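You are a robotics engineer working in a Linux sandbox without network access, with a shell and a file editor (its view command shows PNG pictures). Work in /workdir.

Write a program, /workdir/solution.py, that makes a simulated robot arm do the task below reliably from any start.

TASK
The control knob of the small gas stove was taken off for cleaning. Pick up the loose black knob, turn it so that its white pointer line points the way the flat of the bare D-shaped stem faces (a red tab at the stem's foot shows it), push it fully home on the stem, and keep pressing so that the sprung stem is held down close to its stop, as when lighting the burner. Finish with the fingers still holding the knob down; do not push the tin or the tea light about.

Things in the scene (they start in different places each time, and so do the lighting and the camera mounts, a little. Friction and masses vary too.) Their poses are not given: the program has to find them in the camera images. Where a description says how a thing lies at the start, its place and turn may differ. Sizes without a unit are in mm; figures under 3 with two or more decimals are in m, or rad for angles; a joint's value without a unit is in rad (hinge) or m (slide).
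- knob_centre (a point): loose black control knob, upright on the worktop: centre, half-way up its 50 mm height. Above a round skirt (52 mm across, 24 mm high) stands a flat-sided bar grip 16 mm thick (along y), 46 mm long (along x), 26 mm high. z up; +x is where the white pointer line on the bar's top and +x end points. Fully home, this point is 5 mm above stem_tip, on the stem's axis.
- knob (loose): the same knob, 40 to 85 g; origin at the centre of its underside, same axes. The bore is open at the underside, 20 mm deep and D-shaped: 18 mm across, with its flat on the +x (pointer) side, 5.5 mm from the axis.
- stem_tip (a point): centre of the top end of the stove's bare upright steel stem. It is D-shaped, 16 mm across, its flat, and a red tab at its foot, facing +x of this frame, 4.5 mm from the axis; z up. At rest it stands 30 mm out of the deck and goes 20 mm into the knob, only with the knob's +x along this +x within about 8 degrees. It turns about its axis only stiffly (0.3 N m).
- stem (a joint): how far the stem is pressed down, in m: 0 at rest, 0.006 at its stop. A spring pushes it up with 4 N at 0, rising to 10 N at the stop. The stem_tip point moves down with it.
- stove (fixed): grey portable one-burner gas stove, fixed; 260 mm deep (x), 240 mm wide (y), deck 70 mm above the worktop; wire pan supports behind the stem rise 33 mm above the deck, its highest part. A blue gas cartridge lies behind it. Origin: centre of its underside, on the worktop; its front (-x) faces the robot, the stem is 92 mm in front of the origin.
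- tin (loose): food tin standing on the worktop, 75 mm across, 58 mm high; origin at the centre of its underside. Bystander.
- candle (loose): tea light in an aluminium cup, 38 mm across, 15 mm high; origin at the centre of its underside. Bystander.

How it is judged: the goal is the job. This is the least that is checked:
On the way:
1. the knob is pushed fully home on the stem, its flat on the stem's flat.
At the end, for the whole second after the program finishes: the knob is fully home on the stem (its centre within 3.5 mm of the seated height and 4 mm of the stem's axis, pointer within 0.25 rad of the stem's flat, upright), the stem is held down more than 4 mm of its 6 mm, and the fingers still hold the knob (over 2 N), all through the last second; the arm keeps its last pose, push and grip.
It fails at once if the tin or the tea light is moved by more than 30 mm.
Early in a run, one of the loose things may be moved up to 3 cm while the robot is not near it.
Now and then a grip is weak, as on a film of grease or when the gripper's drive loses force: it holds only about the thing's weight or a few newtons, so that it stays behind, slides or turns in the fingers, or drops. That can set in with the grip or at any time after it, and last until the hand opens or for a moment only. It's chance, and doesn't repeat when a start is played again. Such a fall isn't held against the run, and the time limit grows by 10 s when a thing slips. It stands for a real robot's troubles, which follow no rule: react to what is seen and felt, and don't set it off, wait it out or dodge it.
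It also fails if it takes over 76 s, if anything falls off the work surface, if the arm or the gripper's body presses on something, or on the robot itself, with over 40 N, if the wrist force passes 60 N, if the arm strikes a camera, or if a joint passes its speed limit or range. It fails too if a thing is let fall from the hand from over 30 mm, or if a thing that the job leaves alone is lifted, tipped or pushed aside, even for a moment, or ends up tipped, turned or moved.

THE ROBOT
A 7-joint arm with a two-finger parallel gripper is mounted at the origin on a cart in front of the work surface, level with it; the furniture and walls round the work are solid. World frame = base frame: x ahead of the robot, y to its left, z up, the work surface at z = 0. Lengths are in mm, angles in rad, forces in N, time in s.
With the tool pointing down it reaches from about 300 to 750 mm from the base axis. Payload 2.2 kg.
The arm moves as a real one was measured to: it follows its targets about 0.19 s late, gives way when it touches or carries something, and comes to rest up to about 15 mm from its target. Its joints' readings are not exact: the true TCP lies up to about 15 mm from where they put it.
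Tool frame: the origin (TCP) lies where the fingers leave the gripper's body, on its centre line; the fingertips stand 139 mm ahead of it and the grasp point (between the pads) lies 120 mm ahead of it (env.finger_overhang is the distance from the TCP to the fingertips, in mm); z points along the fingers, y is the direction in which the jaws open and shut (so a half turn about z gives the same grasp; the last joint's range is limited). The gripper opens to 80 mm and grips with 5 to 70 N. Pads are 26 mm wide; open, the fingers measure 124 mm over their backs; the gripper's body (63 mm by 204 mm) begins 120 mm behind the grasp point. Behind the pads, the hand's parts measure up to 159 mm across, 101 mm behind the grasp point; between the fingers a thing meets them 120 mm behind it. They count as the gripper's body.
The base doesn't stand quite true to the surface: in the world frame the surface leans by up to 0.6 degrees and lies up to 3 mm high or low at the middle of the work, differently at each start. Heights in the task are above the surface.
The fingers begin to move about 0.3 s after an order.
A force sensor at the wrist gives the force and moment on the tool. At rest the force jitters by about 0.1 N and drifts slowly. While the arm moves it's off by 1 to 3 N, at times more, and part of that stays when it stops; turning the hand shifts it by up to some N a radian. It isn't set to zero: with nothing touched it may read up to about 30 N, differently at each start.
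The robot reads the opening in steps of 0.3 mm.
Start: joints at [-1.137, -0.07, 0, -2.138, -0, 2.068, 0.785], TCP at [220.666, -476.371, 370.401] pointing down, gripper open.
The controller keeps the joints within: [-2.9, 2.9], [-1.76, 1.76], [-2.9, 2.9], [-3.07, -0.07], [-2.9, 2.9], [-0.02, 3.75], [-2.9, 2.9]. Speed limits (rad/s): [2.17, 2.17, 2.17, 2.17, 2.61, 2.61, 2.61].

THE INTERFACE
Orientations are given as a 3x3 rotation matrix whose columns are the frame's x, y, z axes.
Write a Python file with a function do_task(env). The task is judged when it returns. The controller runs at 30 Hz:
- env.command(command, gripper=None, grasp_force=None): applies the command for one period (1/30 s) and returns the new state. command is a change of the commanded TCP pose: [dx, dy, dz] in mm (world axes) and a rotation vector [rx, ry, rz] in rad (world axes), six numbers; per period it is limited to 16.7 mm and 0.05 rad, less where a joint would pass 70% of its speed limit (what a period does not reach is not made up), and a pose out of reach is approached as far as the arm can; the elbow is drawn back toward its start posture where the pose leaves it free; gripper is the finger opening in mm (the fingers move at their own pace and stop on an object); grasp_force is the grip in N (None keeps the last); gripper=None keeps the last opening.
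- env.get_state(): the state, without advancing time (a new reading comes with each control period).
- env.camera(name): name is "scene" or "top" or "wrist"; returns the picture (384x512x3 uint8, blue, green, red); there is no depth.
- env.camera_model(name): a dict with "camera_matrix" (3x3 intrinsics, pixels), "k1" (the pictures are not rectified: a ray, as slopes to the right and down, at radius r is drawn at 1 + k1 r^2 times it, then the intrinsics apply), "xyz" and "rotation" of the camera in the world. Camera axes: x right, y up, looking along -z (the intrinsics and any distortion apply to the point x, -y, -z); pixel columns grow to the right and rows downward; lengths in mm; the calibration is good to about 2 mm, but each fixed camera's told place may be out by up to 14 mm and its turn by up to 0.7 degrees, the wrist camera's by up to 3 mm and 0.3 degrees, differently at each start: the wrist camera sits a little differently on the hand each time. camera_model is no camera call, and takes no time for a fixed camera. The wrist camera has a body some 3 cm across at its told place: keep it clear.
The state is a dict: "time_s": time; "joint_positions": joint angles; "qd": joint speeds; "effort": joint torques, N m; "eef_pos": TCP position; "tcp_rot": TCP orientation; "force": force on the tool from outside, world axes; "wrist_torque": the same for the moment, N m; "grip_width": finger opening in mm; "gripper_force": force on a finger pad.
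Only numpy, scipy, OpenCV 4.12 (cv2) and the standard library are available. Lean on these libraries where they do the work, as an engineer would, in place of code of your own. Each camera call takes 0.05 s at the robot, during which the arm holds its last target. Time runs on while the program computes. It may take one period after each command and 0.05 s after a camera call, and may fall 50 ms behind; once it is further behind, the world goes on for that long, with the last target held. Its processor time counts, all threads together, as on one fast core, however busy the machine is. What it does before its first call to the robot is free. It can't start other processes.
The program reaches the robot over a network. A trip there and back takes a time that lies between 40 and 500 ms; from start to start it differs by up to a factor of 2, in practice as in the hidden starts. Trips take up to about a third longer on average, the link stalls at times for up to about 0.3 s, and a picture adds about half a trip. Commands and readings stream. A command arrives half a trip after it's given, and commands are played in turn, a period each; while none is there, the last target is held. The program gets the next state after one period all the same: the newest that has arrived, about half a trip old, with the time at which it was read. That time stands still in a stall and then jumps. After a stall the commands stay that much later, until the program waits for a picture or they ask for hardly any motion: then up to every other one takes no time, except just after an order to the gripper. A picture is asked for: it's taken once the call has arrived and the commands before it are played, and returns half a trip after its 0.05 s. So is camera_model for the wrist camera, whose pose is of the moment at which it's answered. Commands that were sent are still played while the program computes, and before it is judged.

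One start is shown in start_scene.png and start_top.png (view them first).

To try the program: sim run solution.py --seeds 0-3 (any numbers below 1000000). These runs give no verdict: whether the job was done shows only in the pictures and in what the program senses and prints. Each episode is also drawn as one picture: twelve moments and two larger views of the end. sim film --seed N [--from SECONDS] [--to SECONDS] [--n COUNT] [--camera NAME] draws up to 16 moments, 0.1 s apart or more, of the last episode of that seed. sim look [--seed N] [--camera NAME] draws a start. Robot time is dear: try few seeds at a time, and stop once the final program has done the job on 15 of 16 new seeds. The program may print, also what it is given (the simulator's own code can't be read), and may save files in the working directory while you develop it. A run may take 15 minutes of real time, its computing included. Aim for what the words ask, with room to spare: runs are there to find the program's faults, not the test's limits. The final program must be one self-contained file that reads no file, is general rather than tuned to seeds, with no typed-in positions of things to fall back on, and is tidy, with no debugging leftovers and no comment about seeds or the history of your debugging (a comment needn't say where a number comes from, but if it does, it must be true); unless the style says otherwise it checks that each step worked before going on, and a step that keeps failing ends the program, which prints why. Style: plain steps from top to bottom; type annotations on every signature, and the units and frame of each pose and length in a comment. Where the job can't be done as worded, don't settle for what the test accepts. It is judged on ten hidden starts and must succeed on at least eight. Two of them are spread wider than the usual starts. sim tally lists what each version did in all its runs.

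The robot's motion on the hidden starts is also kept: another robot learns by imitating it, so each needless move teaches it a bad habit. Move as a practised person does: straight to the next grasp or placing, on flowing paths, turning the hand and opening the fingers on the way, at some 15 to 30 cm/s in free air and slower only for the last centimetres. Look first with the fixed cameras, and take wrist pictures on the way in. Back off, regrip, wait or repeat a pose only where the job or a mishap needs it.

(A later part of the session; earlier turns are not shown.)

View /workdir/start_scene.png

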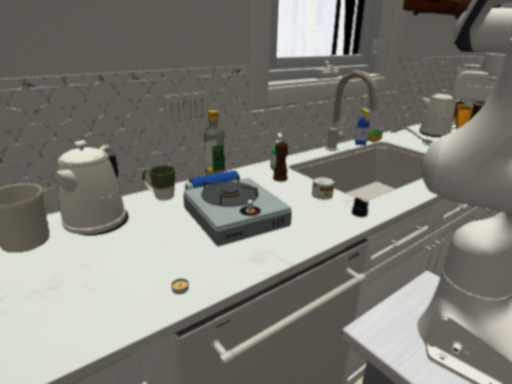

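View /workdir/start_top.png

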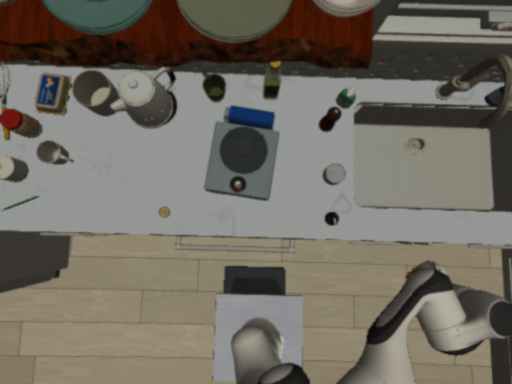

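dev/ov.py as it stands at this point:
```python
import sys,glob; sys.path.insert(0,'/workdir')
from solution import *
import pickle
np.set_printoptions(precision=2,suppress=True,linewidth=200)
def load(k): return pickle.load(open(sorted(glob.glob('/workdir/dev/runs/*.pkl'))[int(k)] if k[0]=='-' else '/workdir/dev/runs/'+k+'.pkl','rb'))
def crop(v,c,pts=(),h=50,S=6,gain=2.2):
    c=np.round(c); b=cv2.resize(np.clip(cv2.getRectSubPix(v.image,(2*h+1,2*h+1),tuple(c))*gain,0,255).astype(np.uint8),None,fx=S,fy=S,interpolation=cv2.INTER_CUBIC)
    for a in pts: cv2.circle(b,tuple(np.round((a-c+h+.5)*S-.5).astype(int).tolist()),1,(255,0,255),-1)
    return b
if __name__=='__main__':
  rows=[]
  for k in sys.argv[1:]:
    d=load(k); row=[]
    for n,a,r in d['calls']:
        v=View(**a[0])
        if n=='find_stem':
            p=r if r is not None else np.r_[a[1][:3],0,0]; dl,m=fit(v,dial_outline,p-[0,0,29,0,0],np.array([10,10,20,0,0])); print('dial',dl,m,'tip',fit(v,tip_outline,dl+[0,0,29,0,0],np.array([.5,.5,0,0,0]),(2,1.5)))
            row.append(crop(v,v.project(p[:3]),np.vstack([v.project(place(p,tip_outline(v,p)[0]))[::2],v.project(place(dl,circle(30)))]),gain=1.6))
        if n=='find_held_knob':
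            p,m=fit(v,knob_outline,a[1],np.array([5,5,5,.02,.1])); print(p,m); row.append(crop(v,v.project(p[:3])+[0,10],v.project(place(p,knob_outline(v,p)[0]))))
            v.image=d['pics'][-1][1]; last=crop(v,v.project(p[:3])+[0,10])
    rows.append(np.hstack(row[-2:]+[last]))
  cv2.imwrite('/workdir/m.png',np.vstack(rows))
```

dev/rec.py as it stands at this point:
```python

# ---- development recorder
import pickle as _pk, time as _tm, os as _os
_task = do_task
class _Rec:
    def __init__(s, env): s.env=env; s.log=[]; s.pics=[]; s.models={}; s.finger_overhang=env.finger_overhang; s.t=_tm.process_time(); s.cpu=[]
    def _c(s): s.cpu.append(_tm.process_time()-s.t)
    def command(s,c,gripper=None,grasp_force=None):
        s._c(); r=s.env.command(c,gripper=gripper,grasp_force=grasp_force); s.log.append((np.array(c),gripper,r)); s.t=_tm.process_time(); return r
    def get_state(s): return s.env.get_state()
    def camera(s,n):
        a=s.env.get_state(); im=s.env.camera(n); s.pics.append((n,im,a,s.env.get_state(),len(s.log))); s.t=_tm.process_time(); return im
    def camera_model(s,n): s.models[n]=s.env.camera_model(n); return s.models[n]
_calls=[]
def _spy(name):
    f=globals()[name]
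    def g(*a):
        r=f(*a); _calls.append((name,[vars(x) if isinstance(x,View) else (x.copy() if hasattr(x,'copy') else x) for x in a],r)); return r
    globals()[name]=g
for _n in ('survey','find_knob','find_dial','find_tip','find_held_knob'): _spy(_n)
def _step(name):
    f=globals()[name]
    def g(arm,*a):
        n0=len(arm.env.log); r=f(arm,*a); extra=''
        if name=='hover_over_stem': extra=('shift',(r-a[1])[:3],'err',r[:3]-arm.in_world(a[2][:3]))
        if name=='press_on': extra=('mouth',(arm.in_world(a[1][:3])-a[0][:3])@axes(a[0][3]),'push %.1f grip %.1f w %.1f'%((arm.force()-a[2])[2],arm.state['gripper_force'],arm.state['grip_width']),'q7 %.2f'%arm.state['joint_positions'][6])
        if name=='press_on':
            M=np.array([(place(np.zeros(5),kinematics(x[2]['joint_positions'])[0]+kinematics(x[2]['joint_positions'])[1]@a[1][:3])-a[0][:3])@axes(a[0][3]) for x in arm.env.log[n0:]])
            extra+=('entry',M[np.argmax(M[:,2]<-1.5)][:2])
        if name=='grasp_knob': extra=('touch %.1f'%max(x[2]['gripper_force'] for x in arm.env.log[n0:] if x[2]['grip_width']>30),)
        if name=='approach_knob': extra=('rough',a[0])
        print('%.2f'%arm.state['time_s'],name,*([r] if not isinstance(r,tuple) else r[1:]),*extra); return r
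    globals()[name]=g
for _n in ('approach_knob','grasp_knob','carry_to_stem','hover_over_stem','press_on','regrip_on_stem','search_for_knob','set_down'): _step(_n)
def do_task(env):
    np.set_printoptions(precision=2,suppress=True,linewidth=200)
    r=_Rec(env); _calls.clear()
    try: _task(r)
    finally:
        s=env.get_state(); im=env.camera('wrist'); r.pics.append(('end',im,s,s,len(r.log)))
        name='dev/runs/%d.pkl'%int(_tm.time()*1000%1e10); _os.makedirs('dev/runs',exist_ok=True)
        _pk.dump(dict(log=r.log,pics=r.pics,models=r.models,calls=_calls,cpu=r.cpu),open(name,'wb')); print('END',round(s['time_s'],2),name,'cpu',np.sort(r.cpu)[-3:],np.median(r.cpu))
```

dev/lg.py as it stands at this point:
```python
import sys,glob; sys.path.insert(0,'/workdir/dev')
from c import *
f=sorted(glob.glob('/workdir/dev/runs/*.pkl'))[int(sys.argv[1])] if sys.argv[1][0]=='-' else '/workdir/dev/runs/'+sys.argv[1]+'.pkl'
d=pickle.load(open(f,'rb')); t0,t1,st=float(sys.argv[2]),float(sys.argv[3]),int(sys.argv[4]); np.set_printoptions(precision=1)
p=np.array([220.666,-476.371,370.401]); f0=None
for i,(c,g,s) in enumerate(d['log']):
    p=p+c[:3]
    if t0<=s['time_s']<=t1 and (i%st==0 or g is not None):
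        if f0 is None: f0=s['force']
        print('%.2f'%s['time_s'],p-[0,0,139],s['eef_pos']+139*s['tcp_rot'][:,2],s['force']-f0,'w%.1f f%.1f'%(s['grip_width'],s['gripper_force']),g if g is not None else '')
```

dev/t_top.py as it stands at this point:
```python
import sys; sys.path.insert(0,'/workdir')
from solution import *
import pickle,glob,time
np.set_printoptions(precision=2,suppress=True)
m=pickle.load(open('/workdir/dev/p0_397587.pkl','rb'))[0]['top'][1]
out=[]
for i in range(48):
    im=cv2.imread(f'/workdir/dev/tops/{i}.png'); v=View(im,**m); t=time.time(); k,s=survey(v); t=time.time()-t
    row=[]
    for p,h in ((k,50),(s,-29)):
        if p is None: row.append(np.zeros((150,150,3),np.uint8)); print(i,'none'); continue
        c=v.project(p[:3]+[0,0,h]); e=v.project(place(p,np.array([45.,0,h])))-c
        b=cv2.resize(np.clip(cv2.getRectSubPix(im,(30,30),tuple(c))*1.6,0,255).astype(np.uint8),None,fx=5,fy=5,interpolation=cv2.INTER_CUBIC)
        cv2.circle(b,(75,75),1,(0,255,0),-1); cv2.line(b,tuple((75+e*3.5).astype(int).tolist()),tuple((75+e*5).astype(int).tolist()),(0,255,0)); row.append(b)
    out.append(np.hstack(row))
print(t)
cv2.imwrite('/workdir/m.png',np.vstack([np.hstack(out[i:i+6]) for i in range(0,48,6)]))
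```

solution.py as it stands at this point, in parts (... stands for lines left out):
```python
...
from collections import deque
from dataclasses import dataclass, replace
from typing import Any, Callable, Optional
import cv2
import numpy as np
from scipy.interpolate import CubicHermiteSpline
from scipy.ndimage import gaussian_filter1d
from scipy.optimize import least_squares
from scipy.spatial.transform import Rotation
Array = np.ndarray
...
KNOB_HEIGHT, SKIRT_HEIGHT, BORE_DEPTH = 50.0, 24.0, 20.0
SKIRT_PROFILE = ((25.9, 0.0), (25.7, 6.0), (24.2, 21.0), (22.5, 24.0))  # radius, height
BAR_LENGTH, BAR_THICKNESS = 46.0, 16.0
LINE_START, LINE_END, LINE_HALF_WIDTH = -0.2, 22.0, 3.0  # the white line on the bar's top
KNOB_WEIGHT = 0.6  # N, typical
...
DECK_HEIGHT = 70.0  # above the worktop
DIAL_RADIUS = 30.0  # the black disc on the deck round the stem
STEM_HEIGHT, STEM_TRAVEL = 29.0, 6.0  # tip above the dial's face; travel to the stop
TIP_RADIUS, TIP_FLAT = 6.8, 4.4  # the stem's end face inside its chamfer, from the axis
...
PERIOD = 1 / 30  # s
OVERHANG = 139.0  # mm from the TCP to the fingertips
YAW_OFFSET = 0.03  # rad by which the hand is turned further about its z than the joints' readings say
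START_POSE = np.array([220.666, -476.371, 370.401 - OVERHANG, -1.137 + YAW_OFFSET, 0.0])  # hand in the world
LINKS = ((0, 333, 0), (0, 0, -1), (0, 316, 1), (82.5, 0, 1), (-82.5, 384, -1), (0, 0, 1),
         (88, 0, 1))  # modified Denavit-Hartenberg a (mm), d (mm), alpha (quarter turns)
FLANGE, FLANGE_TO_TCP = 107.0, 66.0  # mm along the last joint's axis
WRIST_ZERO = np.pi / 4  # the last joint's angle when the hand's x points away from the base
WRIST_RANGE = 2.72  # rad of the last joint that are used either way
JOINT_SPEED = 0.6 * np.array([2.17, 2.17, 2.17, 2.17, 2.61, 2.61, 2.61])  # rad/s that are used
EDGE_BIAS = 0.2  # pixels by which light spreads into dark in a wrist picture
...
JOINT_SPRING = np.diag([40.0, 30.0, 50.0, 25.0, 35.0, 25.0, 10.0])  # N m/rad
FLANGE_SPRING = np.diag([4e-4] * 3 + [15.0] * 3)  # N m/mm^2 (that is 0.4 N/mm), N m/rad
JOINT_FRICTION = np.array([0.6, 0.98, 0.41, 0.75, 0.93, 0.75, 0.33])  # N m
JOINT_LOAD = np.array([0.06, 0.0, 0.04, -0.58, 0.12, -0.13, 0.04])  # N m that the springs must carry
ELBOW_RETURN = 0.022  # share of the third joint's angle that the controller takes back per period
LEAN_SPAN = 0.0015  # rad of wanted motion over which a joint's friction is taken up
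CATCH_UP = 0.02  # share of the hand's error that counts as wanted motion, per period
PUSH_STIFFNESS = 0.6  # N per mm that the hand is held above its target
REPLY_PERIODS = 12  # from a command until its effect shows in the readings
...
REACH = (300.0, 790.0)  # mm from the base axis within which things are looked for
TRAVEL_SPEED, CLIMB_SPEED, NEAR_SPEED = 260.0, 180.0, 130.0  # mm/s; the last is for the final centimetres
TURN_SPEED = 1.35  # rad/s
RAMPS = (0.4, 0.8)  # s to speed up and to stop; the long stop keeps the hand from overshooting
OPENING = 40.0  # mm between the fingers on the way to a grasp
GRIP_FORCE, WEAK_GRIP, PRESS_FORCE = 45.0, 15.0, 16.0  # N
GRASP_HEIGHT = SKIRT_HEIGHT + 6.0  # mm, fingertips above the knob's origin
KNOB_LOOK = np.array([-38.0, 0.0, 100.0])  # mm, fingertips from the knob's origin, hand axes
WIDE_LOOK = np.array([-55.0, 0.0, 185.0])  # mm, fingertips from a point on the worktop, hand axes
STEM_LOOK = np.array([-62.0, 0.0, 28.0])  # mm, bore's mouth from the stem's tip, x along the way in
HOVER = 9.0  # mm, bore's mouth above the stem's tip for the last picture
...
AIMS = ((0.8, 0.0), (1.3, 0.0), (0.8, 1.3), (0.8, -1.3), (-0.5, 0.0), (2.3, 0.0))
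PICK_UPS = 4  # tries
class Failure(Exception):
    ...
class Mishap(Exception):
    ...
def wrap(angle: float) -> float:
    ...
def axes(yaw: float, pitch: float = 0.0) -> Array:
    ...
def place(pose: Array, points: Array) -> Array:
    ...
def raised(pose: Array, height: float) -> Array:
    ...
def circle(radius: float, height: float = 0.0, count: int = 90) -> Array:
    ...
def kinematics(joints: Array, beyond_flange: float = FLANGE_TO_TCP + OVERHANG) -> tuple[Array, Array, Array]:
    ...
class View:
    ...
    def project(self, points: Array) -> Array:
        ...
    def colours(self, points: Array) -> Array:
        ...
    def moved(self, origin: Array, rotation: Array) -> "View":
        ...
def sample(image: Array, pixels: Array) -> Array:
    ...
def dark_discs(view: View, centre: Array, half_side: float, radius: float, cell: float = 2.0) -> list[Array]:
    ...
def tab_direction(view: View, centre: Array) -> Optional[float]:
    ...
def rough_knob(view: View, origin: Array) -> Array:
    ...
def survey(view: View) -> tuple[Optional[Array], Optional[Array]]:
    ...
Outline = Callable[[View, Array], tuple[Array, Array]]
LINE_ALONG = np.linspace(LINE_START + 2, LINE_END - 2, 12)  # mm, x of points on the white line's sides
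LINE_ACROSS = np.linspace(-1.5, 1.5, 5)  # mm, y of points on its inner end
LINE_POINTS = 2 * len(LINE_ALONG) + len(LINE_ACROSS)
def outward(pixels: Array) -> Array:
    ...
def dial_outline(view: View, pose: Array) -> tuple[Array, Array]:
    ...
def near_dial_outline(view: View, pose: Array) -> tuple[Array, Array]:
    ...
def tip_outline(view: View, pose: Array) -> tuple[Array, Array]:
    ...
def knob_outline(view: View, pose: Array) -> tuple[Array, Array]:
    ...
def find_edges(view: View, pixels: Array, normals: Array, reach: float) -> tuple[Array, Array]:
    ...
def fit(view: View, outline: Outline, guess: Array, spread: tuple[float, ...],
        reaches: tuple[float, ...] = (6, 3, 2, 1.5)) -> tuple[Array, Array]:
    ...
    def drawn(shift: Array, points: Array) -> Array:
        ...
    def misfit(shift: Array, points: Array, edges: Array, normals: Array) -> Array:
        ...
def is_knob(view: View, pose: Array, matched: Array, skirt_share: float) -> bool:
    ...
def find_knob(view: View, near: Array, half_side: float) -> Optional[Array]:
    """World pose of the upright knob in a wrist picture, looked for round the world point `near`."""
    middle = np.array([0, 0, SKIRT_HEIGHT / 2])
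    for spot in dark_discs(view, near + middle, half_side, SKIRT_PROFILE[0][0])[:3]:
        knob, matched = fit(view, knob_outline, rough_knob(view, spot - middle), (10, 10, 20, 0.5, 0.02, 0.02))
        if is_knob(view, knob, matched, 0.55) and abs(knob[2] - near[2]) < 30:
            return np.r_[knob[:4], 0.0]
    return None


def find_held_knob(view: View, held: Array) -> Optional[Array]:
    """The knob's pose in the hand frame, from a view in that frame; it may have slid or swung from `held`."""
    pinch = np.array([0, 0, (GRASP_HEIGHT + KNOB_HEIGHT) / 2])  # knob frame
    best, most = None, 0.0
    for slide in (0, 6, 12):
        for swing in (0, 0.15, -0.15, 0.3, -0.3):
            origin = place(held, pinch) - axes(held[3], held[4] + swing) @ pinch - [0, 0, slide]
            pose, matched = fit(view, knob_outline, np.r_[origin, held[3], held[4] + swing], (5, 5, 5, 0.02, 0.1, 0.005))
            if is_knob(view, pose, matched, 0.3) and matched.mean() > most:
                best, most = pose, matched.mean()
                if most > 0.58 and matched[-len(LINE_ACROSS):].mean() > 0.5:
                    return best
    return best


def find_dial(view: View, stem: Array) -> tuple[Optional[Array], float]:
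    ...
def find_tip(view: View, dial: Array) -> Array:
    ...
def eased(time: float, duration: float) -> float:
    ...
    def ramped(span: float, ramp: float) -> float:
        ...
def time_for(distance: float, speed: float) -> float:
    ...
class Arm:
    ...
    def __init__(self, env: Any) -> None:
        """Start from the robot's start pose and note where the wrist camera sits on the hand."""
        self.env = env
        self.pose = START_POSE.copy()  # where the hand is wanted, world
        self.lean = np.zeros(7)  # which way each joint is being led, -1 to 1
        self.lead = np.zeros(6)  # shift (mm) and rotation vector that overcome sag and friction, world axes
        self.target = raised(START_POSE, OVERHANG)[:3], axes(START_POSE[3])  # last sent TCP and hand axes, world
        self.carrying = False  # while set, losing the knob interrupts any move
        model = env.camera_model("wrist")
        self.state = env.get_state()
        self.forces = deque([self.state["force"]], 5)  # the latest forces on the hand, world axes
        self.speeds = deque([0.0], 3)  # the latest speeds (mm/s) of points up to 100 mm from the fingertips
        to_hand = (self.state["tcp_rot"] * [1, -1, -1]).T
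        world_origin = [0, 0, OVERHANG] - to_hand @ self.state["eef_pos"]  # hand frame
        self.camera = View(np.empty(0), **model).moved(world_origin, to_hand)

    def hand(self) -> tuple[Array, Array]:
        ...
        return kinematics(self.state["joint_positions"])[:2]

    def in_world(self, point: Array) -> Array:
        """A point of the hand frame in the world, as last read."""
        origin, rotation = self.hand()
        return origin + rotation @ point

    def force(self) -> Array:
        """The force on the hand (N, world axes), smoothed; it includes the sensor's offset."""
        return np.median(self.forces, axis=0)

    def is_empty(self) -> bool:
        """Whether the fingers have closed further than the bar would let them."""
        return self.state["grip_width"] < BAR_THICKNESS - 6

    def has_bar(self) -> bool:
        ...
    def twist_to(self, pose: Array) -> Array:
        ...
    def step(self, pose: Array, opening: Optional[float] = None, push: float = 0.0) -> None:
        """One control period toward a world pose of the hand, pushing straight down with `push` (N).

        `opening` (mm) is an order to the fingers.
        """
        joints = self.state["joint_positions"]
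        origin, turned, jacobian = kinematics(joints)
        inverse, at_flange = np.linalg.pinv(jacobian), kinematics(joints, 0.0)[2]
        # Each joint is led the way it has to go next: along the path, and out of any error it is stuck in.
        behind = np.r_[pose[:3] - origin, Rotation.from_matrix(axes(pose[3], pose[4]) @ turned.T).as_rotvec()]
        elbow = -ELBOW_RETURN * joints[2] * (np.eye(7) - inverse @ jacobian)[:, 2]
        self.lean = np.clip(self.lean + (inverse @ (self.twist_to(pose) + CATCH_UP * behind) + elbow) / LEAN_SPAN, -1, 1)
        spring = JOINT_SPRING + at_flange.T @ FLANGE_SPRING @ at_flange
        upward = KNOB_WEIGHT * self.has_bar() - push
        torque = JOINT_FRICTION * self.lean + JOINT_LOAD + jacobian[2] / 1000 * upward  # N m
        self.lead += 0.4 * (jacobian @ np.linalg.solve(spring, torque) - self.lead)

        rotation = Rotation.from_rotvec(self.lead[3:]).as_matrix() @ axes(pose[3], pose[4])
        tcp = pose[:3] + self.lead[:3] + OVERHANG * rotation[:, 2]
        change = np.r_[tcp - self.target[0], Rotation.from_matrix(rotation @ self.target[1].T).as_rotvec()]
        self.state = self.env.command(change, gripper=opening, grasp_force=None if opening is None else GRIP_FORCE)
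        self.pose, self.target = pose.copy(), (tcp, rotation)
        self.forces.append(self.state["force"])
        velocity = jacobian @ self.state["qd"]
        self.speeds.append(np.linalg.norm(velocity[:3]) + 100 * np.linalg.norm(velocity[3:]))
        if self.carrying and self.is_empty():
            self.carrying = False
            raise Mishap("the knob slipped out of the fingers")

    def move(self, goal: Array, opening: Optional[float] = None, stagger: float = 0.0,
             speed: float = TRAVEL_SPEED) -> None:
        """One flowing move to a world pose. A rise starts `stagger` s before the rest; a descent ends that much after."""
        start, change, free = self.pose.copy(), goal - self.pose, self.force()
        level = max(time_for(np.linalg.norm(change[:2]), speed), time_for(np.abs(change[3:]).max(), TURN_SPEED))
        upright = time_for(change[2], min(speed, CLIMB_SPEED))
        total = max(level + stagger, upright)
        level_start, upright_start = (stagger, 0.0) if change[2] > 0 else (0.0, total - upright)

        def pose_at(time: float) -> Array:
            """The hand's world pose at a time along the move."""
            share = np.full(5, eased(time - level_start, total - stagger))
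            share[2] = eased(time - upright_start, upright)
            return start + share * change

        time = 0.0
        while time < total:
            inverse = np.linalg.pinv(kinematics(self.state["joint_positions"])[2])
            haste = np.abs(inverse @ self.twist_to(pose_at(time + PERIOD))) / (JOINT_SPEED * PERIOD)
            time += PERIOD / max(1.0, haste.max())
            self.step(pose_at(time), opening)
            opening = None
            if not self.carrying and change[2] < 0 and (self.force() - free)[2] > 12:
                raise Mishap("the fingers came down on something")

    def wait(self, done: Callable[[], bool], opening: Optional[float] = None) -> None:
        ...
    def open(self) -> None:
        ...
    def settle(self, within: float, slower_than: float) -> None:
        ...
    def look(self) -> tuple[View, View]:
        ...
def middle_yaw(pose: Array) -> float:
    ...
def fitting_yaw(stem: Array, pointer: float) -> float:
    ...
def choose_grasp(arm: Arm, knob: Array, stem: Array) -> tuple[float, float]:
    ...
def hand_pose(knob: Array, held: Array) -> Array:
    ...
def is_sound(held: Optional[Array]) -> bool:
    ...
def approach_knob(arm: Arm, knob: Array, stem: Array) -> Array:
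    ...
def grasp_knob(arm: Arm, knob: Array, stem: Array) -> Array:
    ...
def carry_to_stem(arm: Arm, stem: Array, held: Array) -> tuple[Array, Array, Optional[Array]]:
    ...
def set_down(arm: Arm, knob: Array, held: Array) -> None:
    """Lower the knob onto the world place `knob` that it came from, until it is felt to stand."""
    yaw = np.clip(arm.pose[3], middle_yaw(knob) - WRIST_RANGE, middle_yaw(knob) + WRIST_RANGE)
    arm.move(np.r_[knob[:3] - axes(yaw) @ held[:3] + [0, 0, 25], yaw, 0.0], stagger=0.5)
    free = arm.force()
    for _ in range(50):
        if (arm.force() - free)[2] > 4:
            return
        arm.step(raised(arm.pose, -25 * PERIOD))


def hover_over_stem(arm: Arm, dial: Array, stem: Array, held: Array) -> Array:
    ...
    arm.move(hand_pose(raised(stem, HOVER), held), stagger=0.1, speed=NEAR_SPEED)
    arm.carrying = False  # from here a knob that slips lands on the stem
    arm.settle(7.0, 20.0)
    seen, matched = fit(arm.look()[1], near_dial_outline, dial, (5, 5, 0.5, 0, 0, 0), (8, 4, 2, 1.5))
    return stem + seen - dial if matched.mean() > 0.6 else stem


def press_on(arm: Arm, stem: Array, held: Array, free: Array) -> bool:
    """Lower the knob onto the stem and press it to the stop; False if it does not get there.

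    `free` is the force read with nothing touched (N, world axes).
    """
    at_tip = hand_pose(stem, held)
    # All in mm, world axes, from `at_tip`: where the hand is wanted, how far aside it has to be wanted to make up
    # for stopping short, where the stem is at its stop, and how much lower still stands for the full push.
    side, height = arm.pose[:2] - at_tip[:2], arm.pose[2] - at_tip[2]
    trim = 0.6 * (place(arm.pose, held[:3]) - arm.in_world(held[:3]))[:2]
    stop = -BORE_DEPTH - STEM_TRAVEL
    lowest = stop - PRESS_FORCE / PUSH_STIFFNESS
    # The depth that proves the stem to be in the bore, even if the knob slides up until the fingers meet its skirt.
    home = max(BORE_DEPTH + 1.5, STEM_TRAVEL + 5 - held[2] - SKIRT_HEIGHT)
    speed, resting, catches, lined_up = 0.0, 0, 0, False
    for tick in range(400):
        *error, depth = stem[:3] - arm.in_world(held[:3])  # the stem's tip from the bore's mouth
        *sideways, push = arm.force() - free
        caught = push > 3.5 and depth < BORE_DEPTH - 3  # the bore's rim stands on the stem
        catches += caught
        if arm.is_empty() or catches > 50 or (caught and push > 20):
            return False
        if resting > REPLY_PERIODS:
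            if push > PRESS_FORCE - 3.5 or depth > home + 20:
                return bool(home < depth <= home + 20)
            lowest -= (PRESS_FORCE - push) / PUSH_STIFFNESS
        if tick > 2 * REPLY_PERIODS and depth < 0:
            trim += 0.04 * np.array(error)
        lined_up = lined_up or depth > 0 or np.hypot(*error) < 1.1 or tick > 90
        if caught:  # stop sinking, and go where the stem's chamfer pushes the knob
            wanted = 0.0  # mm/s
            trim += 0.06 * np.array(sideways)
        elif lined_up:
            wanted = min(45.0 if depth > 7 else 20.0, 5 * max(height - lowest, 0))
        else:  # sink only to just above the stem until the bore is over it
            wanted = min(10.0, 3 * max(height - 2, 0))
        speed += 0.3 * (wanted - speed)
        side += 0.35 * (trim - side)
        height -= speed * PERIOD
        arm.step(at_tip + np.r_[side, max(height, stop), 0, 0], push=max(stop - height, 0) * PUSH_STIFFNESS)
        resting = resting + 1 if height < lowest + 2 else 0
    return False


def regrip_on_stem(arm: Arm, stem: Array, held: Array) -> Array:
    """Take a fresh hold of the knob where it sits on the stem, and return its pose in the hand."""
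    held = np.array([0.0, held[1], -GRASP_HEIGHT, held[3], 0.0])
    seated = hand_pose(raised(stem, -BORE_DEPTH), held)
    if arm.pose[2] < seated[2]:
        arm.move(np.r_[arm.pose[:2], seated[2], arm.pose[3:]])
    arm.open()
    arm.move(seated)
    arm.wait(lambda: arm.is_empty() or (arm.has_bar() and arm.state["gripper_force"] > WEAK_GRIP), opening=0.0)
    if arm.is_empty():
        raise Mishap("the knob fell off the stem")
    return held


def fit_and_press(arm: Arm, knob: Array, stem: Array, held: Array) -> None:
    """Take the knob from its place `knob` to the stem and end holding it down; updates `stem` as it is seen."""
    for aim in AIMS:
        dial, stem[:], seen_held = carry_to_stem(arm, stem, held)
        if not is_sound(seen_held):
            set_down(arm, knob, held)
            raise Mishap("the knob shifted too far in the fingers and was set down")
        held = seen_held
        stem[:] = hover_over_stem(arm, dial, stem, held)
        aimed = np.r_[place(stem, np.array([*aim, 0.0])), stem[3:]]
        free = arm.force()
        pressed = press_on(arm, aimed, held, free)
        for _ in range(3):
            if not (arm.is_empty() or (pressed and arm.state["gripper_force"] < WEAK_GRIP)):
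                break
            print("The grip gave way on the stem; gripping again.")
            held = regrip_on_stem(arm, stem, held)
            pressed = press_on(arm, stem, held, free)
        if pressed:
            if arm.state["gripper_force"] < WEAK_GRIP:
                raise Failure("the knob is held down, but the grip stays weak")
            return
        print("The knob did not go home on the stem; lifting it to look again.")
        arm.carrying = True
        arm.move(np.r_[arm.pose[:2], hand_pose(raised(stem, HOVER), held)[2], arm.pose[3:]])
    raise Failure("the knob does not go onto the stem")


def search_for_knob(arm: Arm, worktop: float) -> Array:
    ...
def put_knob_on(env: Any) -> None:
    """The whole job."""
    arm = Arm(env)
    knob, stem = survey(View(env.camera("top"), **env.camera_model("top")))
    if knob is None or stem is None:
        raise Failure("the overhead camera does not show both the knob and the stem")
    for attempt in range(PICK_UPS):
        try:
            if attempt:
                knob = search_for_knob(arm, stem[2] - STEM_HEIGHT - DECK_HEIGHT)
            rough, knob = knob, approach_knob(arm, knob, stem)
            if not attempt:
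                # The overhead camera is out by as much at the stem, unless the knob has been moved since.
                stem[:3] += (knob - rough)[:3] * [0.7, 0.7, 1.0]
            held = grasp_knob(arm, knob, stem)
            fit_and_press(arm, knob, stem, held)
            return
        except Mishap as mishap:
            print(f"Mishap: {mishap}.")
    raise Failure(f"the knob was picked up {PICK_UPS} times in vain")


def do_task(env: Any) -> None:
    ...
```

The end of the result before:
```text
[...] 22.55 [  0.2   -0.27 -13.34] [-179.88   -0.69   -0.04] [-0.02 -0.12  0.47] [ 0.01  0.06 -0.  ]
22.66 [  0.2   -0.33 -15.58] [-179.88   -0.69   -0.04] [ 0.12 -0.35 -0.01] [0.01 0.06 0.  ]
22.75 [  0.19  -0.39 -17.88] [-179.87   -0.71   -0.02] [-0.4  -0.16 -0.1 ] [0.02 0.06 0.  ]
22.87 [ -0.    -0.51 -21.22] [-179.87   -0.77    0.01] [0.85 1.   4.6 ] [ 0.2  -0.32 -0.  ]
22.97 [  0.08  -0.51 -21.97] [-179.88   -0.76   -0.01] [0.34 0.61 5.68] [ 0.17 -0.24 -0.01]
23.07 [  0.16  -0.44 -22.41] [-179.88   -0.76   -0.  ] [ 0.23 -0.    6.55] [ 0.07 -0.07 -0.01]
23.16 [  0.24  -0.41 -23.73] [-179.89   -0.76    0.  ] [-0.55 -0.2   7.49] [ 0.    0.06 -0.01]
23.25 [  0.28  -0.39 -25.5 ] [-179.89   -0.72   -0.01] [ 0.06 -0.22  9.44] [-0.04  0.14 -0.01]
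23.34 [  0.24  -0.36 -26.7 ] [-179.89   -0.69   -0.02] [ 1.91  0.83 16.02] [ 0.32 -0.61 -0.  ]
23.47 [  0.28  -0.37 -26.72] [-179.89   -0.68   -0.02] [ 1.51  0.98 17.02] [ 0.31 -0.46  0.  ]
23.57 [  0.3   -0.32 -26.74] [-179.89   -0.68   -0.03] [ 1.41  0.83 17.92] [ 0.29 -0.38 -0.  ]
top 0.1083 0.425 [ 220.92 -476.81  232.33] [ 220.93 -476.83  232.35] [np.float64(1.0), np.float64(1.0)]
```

```bash
cd /workdir && python3 - <<'E'
s=open('solution.py').read()
def r(b,a):
    global s
    assert s.count(a)==1,(a,s.count(a)); s=s.replace(a,b)
r('''        self.lifts = deque([self.state["force"][2]], 5)  # the latest upward forces on the hand
''','''        self.forces = deque([self.state["force"]], 5)  # the latest forces on the hand, world axes
''')
r('''    def lift(self) -> float:
        """The upward force on the hand (N), smoothed; it includes the sensor's offset."""
        return float(np.median(self.lifts))
''','''    def force(self) -> Array:
        """The force on the hand (N, world axes), smoothed; it includes the sensor's offset."""
        return np.median(self.forces, axis=0)
''')
r('''self.lifts.append(self.state["force"][2])''','''self.forces.append(self.state["force"])''')
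r("goal - self.pose, self.lift()","goal - self.pose, self.force()")
r("self.lift() - free > 12","(self.force() - free)[2] > 12")
r('''    free = arm.lift()
    for _ in range(50):
        if arm.lift() - free > 4:''','''    free = arm.force()
    for _ in range(50):
        if (arm.force() - free)[2] > 4:''')
r('''        free = arm.lift()
        pressed''','''        free = arm.force()
        pressed''')
r("held: Array, free: float) -> bool:","held: Array, free: Array) -> bool:")
r("`free` is the upward force (N) read with nothing touched.","`free` is the force read with nothing touched (N, world axes).")
r('''    speed, resting, lined_up = 0.0, 0, False
''','''    speed, resting, catches, lined_up = 0.0, 0, 0, False
''')
r('''        push = arm.lift() - free
        if arm.is_empty() or (push > 7 and depth < BORE_DEPTH - 3):
            return False
''','''        *sideways, push = arm.force() - free
        caught = push > 3.5 and depth < BORE_DEPTH - 3  # the bore's rim stands on the stem
        catches += caught
        if arm.is_empty() or catches > 50 or (caught and push > 20):
            return False
''')
r('''        # Sink only to just above the stem until the bore is over it.
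        if tick > 2 * REPLY_PERIODS and depth < 0:
            trim += 0.04 * np.array(error)
        lined_up = lined_up or depth > 0 or np.hypot(*error) < 1.1 or tick > 90
        if lined_up:
            wanted = min(45.0 if depth > 7 else 20.0, 5 * max(height - lowest, 0))  # mm/s
        else:
            wanted = min(10.0, 3 * max(height - 2, 0))
''','''        if tick > 2 * REPLY_PERIODS and depth < 0:
            trim += 0.04 * np.array(error)
        lined_up = lined_up or depth > 0 or np.hypot(*error) < 1.1 or tick > 90
        if caught:  # stop sinking, and go where the stem's chamfer pushes the knob
            wanted = 0.0  # mm/s
            trim += 0.06 * np.array(sideways)
        elif lined_up:
            wanted = min(45.0 if depth > 7 else 20.0, 5 * max(height - lowest, 0))
        else:  # sink only to just above the stem until the bore is over it
            wanted = min(10.0, 3 * max(height - 2, 0))
''')
open('solution.py','w').write(s)
s=open('dev/rec.py').read()
r("arm.lift()-a[2]","(arm.force()-a[2])[2]")
open('dev/rec.py','w').write(s)
E
diff dev/sol_v10.py solution.py; python3 -m pyflakes solution.py 2>&1 | head; awk 'length>120{print FILENAME": "FNR": "length}' solution.py
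python3 - <<'E'
import ast,re
src=open('/workdir/solution.py').read(); t=ast.parse(src)
for n in ast.walk(t):
    if isinstance(n,ast.FunctionDef):
        if n.returns is None or any(a.annotation is None and a.arg!='self' for a in n.args.args) or not ast.get_docstring(n): print('sig',n.name)
names=[x.id for n in t.body if isinstance(n,ast.Assign) for tg in n.targets for x in ast.walk(tg) if isinstance(x,ast.Name)]+[n.name for n in ast.walk(t) if isinstance(n,(ast.FunctionDef,ast.ClassDef))]
print([n for n in names if len(re.findall(r'\b'+n+r'\b',src))<2])
E
```

```text
78c78
< AIMS = ((0.4, 0.0), (1.0, 0.0), (0.5, 1.3), (0.5, -1.3), (-0.8, 0.0), (2.0, 0.0))
---
> AIMS = ((0.8, 0.0), (1.3, 0.0), (0.8, 1.3), (0.8, -1.3), (-0.5, 0.0), (2.3, 0.0))
414c414
<         """The upward force on the hand, smoothed; it includes the sensor's offset."""
---
>         """The upward force on the hand (N), smoothed; it includes the sensor's offset."""
527c527
<     """The hand's world yaw for the grasp and the pointer's yaw in the hand (0 or pi), for the least turning.
---
>     """The hand's world yaw for the grasp and the pointer's yaw in the hand (0 or pi), for the quickest way.
530a531
>     ways = np.linalg.norm([knob[:2] - arm.pose[:2], stem[:2] - knob[:2]], axis=1)  # mm to the knob, and on to the stem
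537,538c538,539
<             turning = abs(grasp - arm.pose[3]) + abs(fitting - grasp)
<             options.append((turning + 25 * abs(grasp - square), grasp, pointer))
---
>             times = np.hypot(ways / TRAVEL_SPEED, np.diff([arm.pose[3], grasp, fitting]) / TURN_SPEED)
>             options.append((times.sum() + 18 * abs(grasp - square), grasp, pointer))
626c627
<     `free` is the upward force read with nothing touched.
---
>     `free` is the upward force (N) read with nothing touched.
629,630c630,633
<     # All in mm, world axes, from `at_tip`: where the hand is wanted, and how low it has to be wanted to press.
<     side, height, trim = arm.pose[:2] - at_tip[:2], arm.pose[2] - at_tip[2], np.zeros(2)
---
>     # All in mm, world axes, from `at_tip`: where the hand is wanted, how far aside it has to be wanted to make up
>     # for stopping short, where the stem is at its stop, and how much lower still stands for the full push.
>     side, height = arm.pose[:2] - at_tip[:2], arm.pose[2] - at_tip[2]
>     trim = 0.6 * (place(arm.pose, held[:3]) - arm.in_world(held[:3]))[:2]
solution.py: 339: 121
solution.py: 441: 121
solution.py: 461: 122
['do_task', '__init__']
```

```bash
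cd /workdir && python3 - <<'E'
s=open('solution.py').read()
def r(a,b):
    global s
    assert s.count(a)==1,(a,s.count(a)); s=s.replace(a,b)
r('''            origin = place(held, pinch) - axes(held[3], held[4] + swing) @ pinch - [0, 0, slide]
            pose, matched = fit(view, knob_outline, np.r_[origin, held[3], held[4] + swing], (5, 5, 5, 0.02, 0.1, 0.005))
''','''            turn = held[3:] + [0, swing]
            origin = place(held, pinch) - axes(*turn) @ pinch - [0, 0, slide]  # hand frame
            pose, matched = fit(view, knob_outline, np.r_[origin, turn], (5, 5, 5, 0.02, 0.1, 0.005))
''')
r('''        self.lean = np.clip(self.lean + (inverse @ (self.twist_to(pose) + CATCH_UP * behind) + elbow) / LEAN_SPAN, -1, 1)
''','''        wanted = inverse @ (self.twist_to(pose) + CATCH_UP * behind) + elbow  # rad per joint
        self.lean = np.clip(self.lean + wanted / LEAN_SPAN, -1, 1)
''')
r('''        """One flowing move to a world pose. A rise starts `stagger` s before the rest; a descent ends that much after."""
''','''        """One flowing move to a world pose at up to `speed` (mm/s), ordering any `opening` (mm) on the way.

        A rise starts `stagger` s before the rest of the move; a descent ends that much after it.
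        """
''')
r("# The overhead camera is out by as much at the stem, unless the knob has been moved since.",
  "# The overhead camera is out by much the same at the stem; part of the gap may be the knob's own move.")
r("    pinch = np.array([0, 0, (GRASP_HEIGHT + KNOB_HEIGHT) / 2])  # knob frame","    pinch = np.array([0, 0, (GRASP_HEIGHT + KNOB_HEIGHT) / 2])  # mm, knob frame")
r("    for slide in (0, 6, 12):\n        for swing in (0, 0.15, -0.15, 0.3, -0.3):","    for slide in (0, 6, 12):  # mm\n        for swing in (0, 0.15, -0.15, 0.3, -0.3):  # rad")
r("    middle = np.array([0, 0, SKIRT_HEIGHT / 2])\n","    middle = np.array([0, 0, SKIRT_HEIGHT / 2])  # mm, knob frame\n")
r("looked for round the world point `near`.\"\"\"","looked for within `half_side` mm of world point `near`.\"\"\"")
r("    at_tip = hand_pose(stem, held)\n","    at_tip = hand_pose(stem, held)  # world; the bore's mouth level with the stem's tip\n")
r("    seated = hand_pose(raised(stem, -BORE_DEPTH), held)\n","    seated = hand_pose(raised(stem, -BORE_DEPTH), held)  # world\n")
r("        aimed = np.r_[place(stem, np.array([*aim, 0.0])), stem[3:]]\n","        aimed = np.r_[place(stem, np.array([*aim, 0.0])), stem[3:]]  # world\n")
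r("# the stem's tip from the bore's mouth","# mm, the stem's tip from the bore's mouth, world axes")
open('solution.py','w').write(s)
E
awk 'length>120{print FILENAME": "FNR": "length}' solution.py; sim run solution.py --seeds 100-103
```

```text
seed 100: ran (14.88 s, 0.05 s of it while the program computed)
  peaks (forces smoothed over 0.04 s; joint_speed as a share of its limit): {'wrist_N': 18.42, 'joint_speed': 0.27}
  printed:
    Done: the knob is home on the stem and held down.
seed 101: ran (18.41 s, 0.06 s of it while the program computed)
  peaks (forces smoothed over 0.04 s; joint_speed as a share of its limit): {'wrist_N': 17.08, 'joint_speed': 0.5}
  printed:
    Done: the knob is home on the stem and held down.
seed 102: ran (14.37 s, 0.06 s of it while the program computed)
  peaks (forces smoothed over 0.04 s; joint_speed as a share of its limit): {'wrist_N': 15.46, 'joint_speed': 0.37}
  printed:
    Done: the knob is home on the stem and held down.
seed 103: ran (18.27 s, 0.06 s of it while the program computed)
  peaks (forces smoothed over 0.04 s; joint_speed as a share of its limit): {'wrist_N': 2.52, 'joint_speed': 0.58}
  printed:
    Stopped: the wrist camera does not get a clear view of the stem.
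seed 100 drawn, picture: /workdir/pics/film_41_100.png
seed 101 drawn, picture: /workdir/pics/film_41_101.png
seed 102 drawn, picture: /workdir/pics/film_41_102.png
seed 103 drawn, picture: /workdir/pics/film_41_103.png
4 run
```

View /workdir/pics/film_41_103.png

```bash
cd /workdir && cat solution.py dev/rec.py > dbg.py && sim run dbg.py --seeds 103
```

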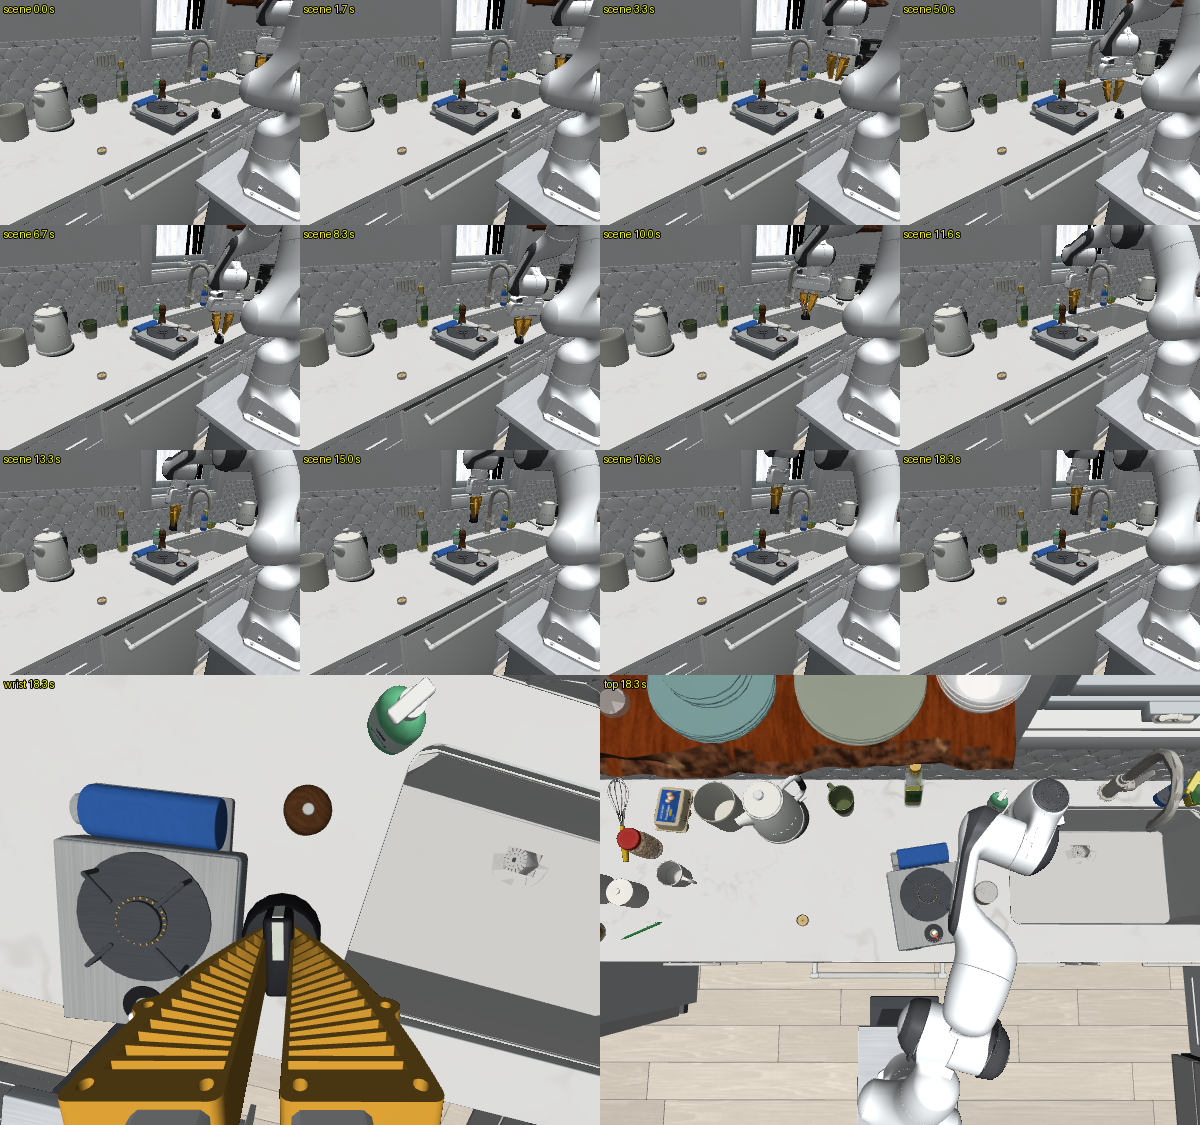

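```text
seed 103: ran (18.62 s)
  peaks (forces smoothed over 0.04 s; joint_speed as a share of its limit): {'wrist_N': 2.52, 'joint_speed': 0.59}
  printed:
    5.22 approach_knob [ 392.78 -348.18    1.52    2.65    0.  ] rough [ 401.   -300.      0.      2.79    0.  ]
    8.22 grasp_knob [ -1.01  -0.62 -24.26  -0.     0.05] touch 0.0
    Stopped: the wrist camera does not get a clear view of the stem.
    END 16.74 dev/runs/9215662901.pkl cpu [0.03 0.03 0.04] 0.0
seed 103 drawn, picture: /workdir/pics/film_42_103.png
1 run
```

```bash
cd /workdir && cat > dev/t_sv.py <<'E'
import sys; sys.path.insert(0,'/workdir/dev')
from ov import *
d=load('9215662901'); n,a,r=d['calls'][0]; v=View(**a[0]); print(r)
cv2.imwrite('/workdir/dev/top103.png',v.image)
im=cv2.resize(v.image,None,fx=2.5,fy=2.5,interpolation=cv2.INTER_CUBIC)
for i,spot in enumerate(dark_discs(v, np.array([REACH[1] / 2, 0.0, KNOB_HEIGHT / 3]), 600.0, 27.0, 3.0)):
    ok=REACH[0] < np.hypot(*spot[:2]) < REACH[1]
    on=spot + (v.xyz - spot) * (DECK_HEIGHT - spot[2]) / (v.xyz[2] - spot[2])
    if ok: print(i,spot,tab_direction(v,on)); c=tuple((v.project(spot)*2.5).astype(int).tolist()); cv2.putText(im,str(i),(c[0]+20,c[1]),0,.6,(0,255,0),2)
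cv2.imwrite('/workdir/m.png',im)
E
python3 dev/t_sv.py; sim look --help | head -20
```

View /workdir/m.png

```text
(array([ 401.  , -300.  ,    0.  ,    2.79,    0.  ]), array([ 737.22, -225.82,  100.52,    0.25,    0.  ]))
0 [ 758.   -201.     16.67] 0.25257010361978766
1 [ 401.   -300.     16.67] None
2 [455.   -63.    16.67] -2.506389081860485
5 [  44.   -366.     16.67] None
15 [  74.   -381.     16.67] None
19 [ 218.   -570.     16.67] None
20 [ 248.   -600.     16.67] None
21 [713.   -87.    16.67] None
23 [737.   -87.    16.67] None
26 [  56.   -399.     16.67] None
29 [692.    30.    16.67] None
30 [ -34.   -339.     16.67] None
32 [719.    33.    16.67] None
33 [ -52.   -327.     16.67] None
36 [ 560.   -102.     16.67] None
41 [599.    21.    16.67] None
43 [497.   369.    16.67] None
44 [ 587.   -108.     16.67] None
45 [ 581.   -216.     16.67] None
46 [ -82.   -297.     16.67] None
50 [581.    24.    16.67] None
54 [644.   -75.    16.67] None
55 [ 278.   -573.     16.67] None
59 [623.    12.    16.67] None
61 [-223.   -240.     16.67] None
62 [-196.   -240.     16.67] None
64 [620.   -96.    16.67] None
usage: sim look [-h] [--seed SEED] [--camera CAMERA]

options:
  -h, --help       show this help message and exit
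  --seed SEED
  --camera CAMERA
```

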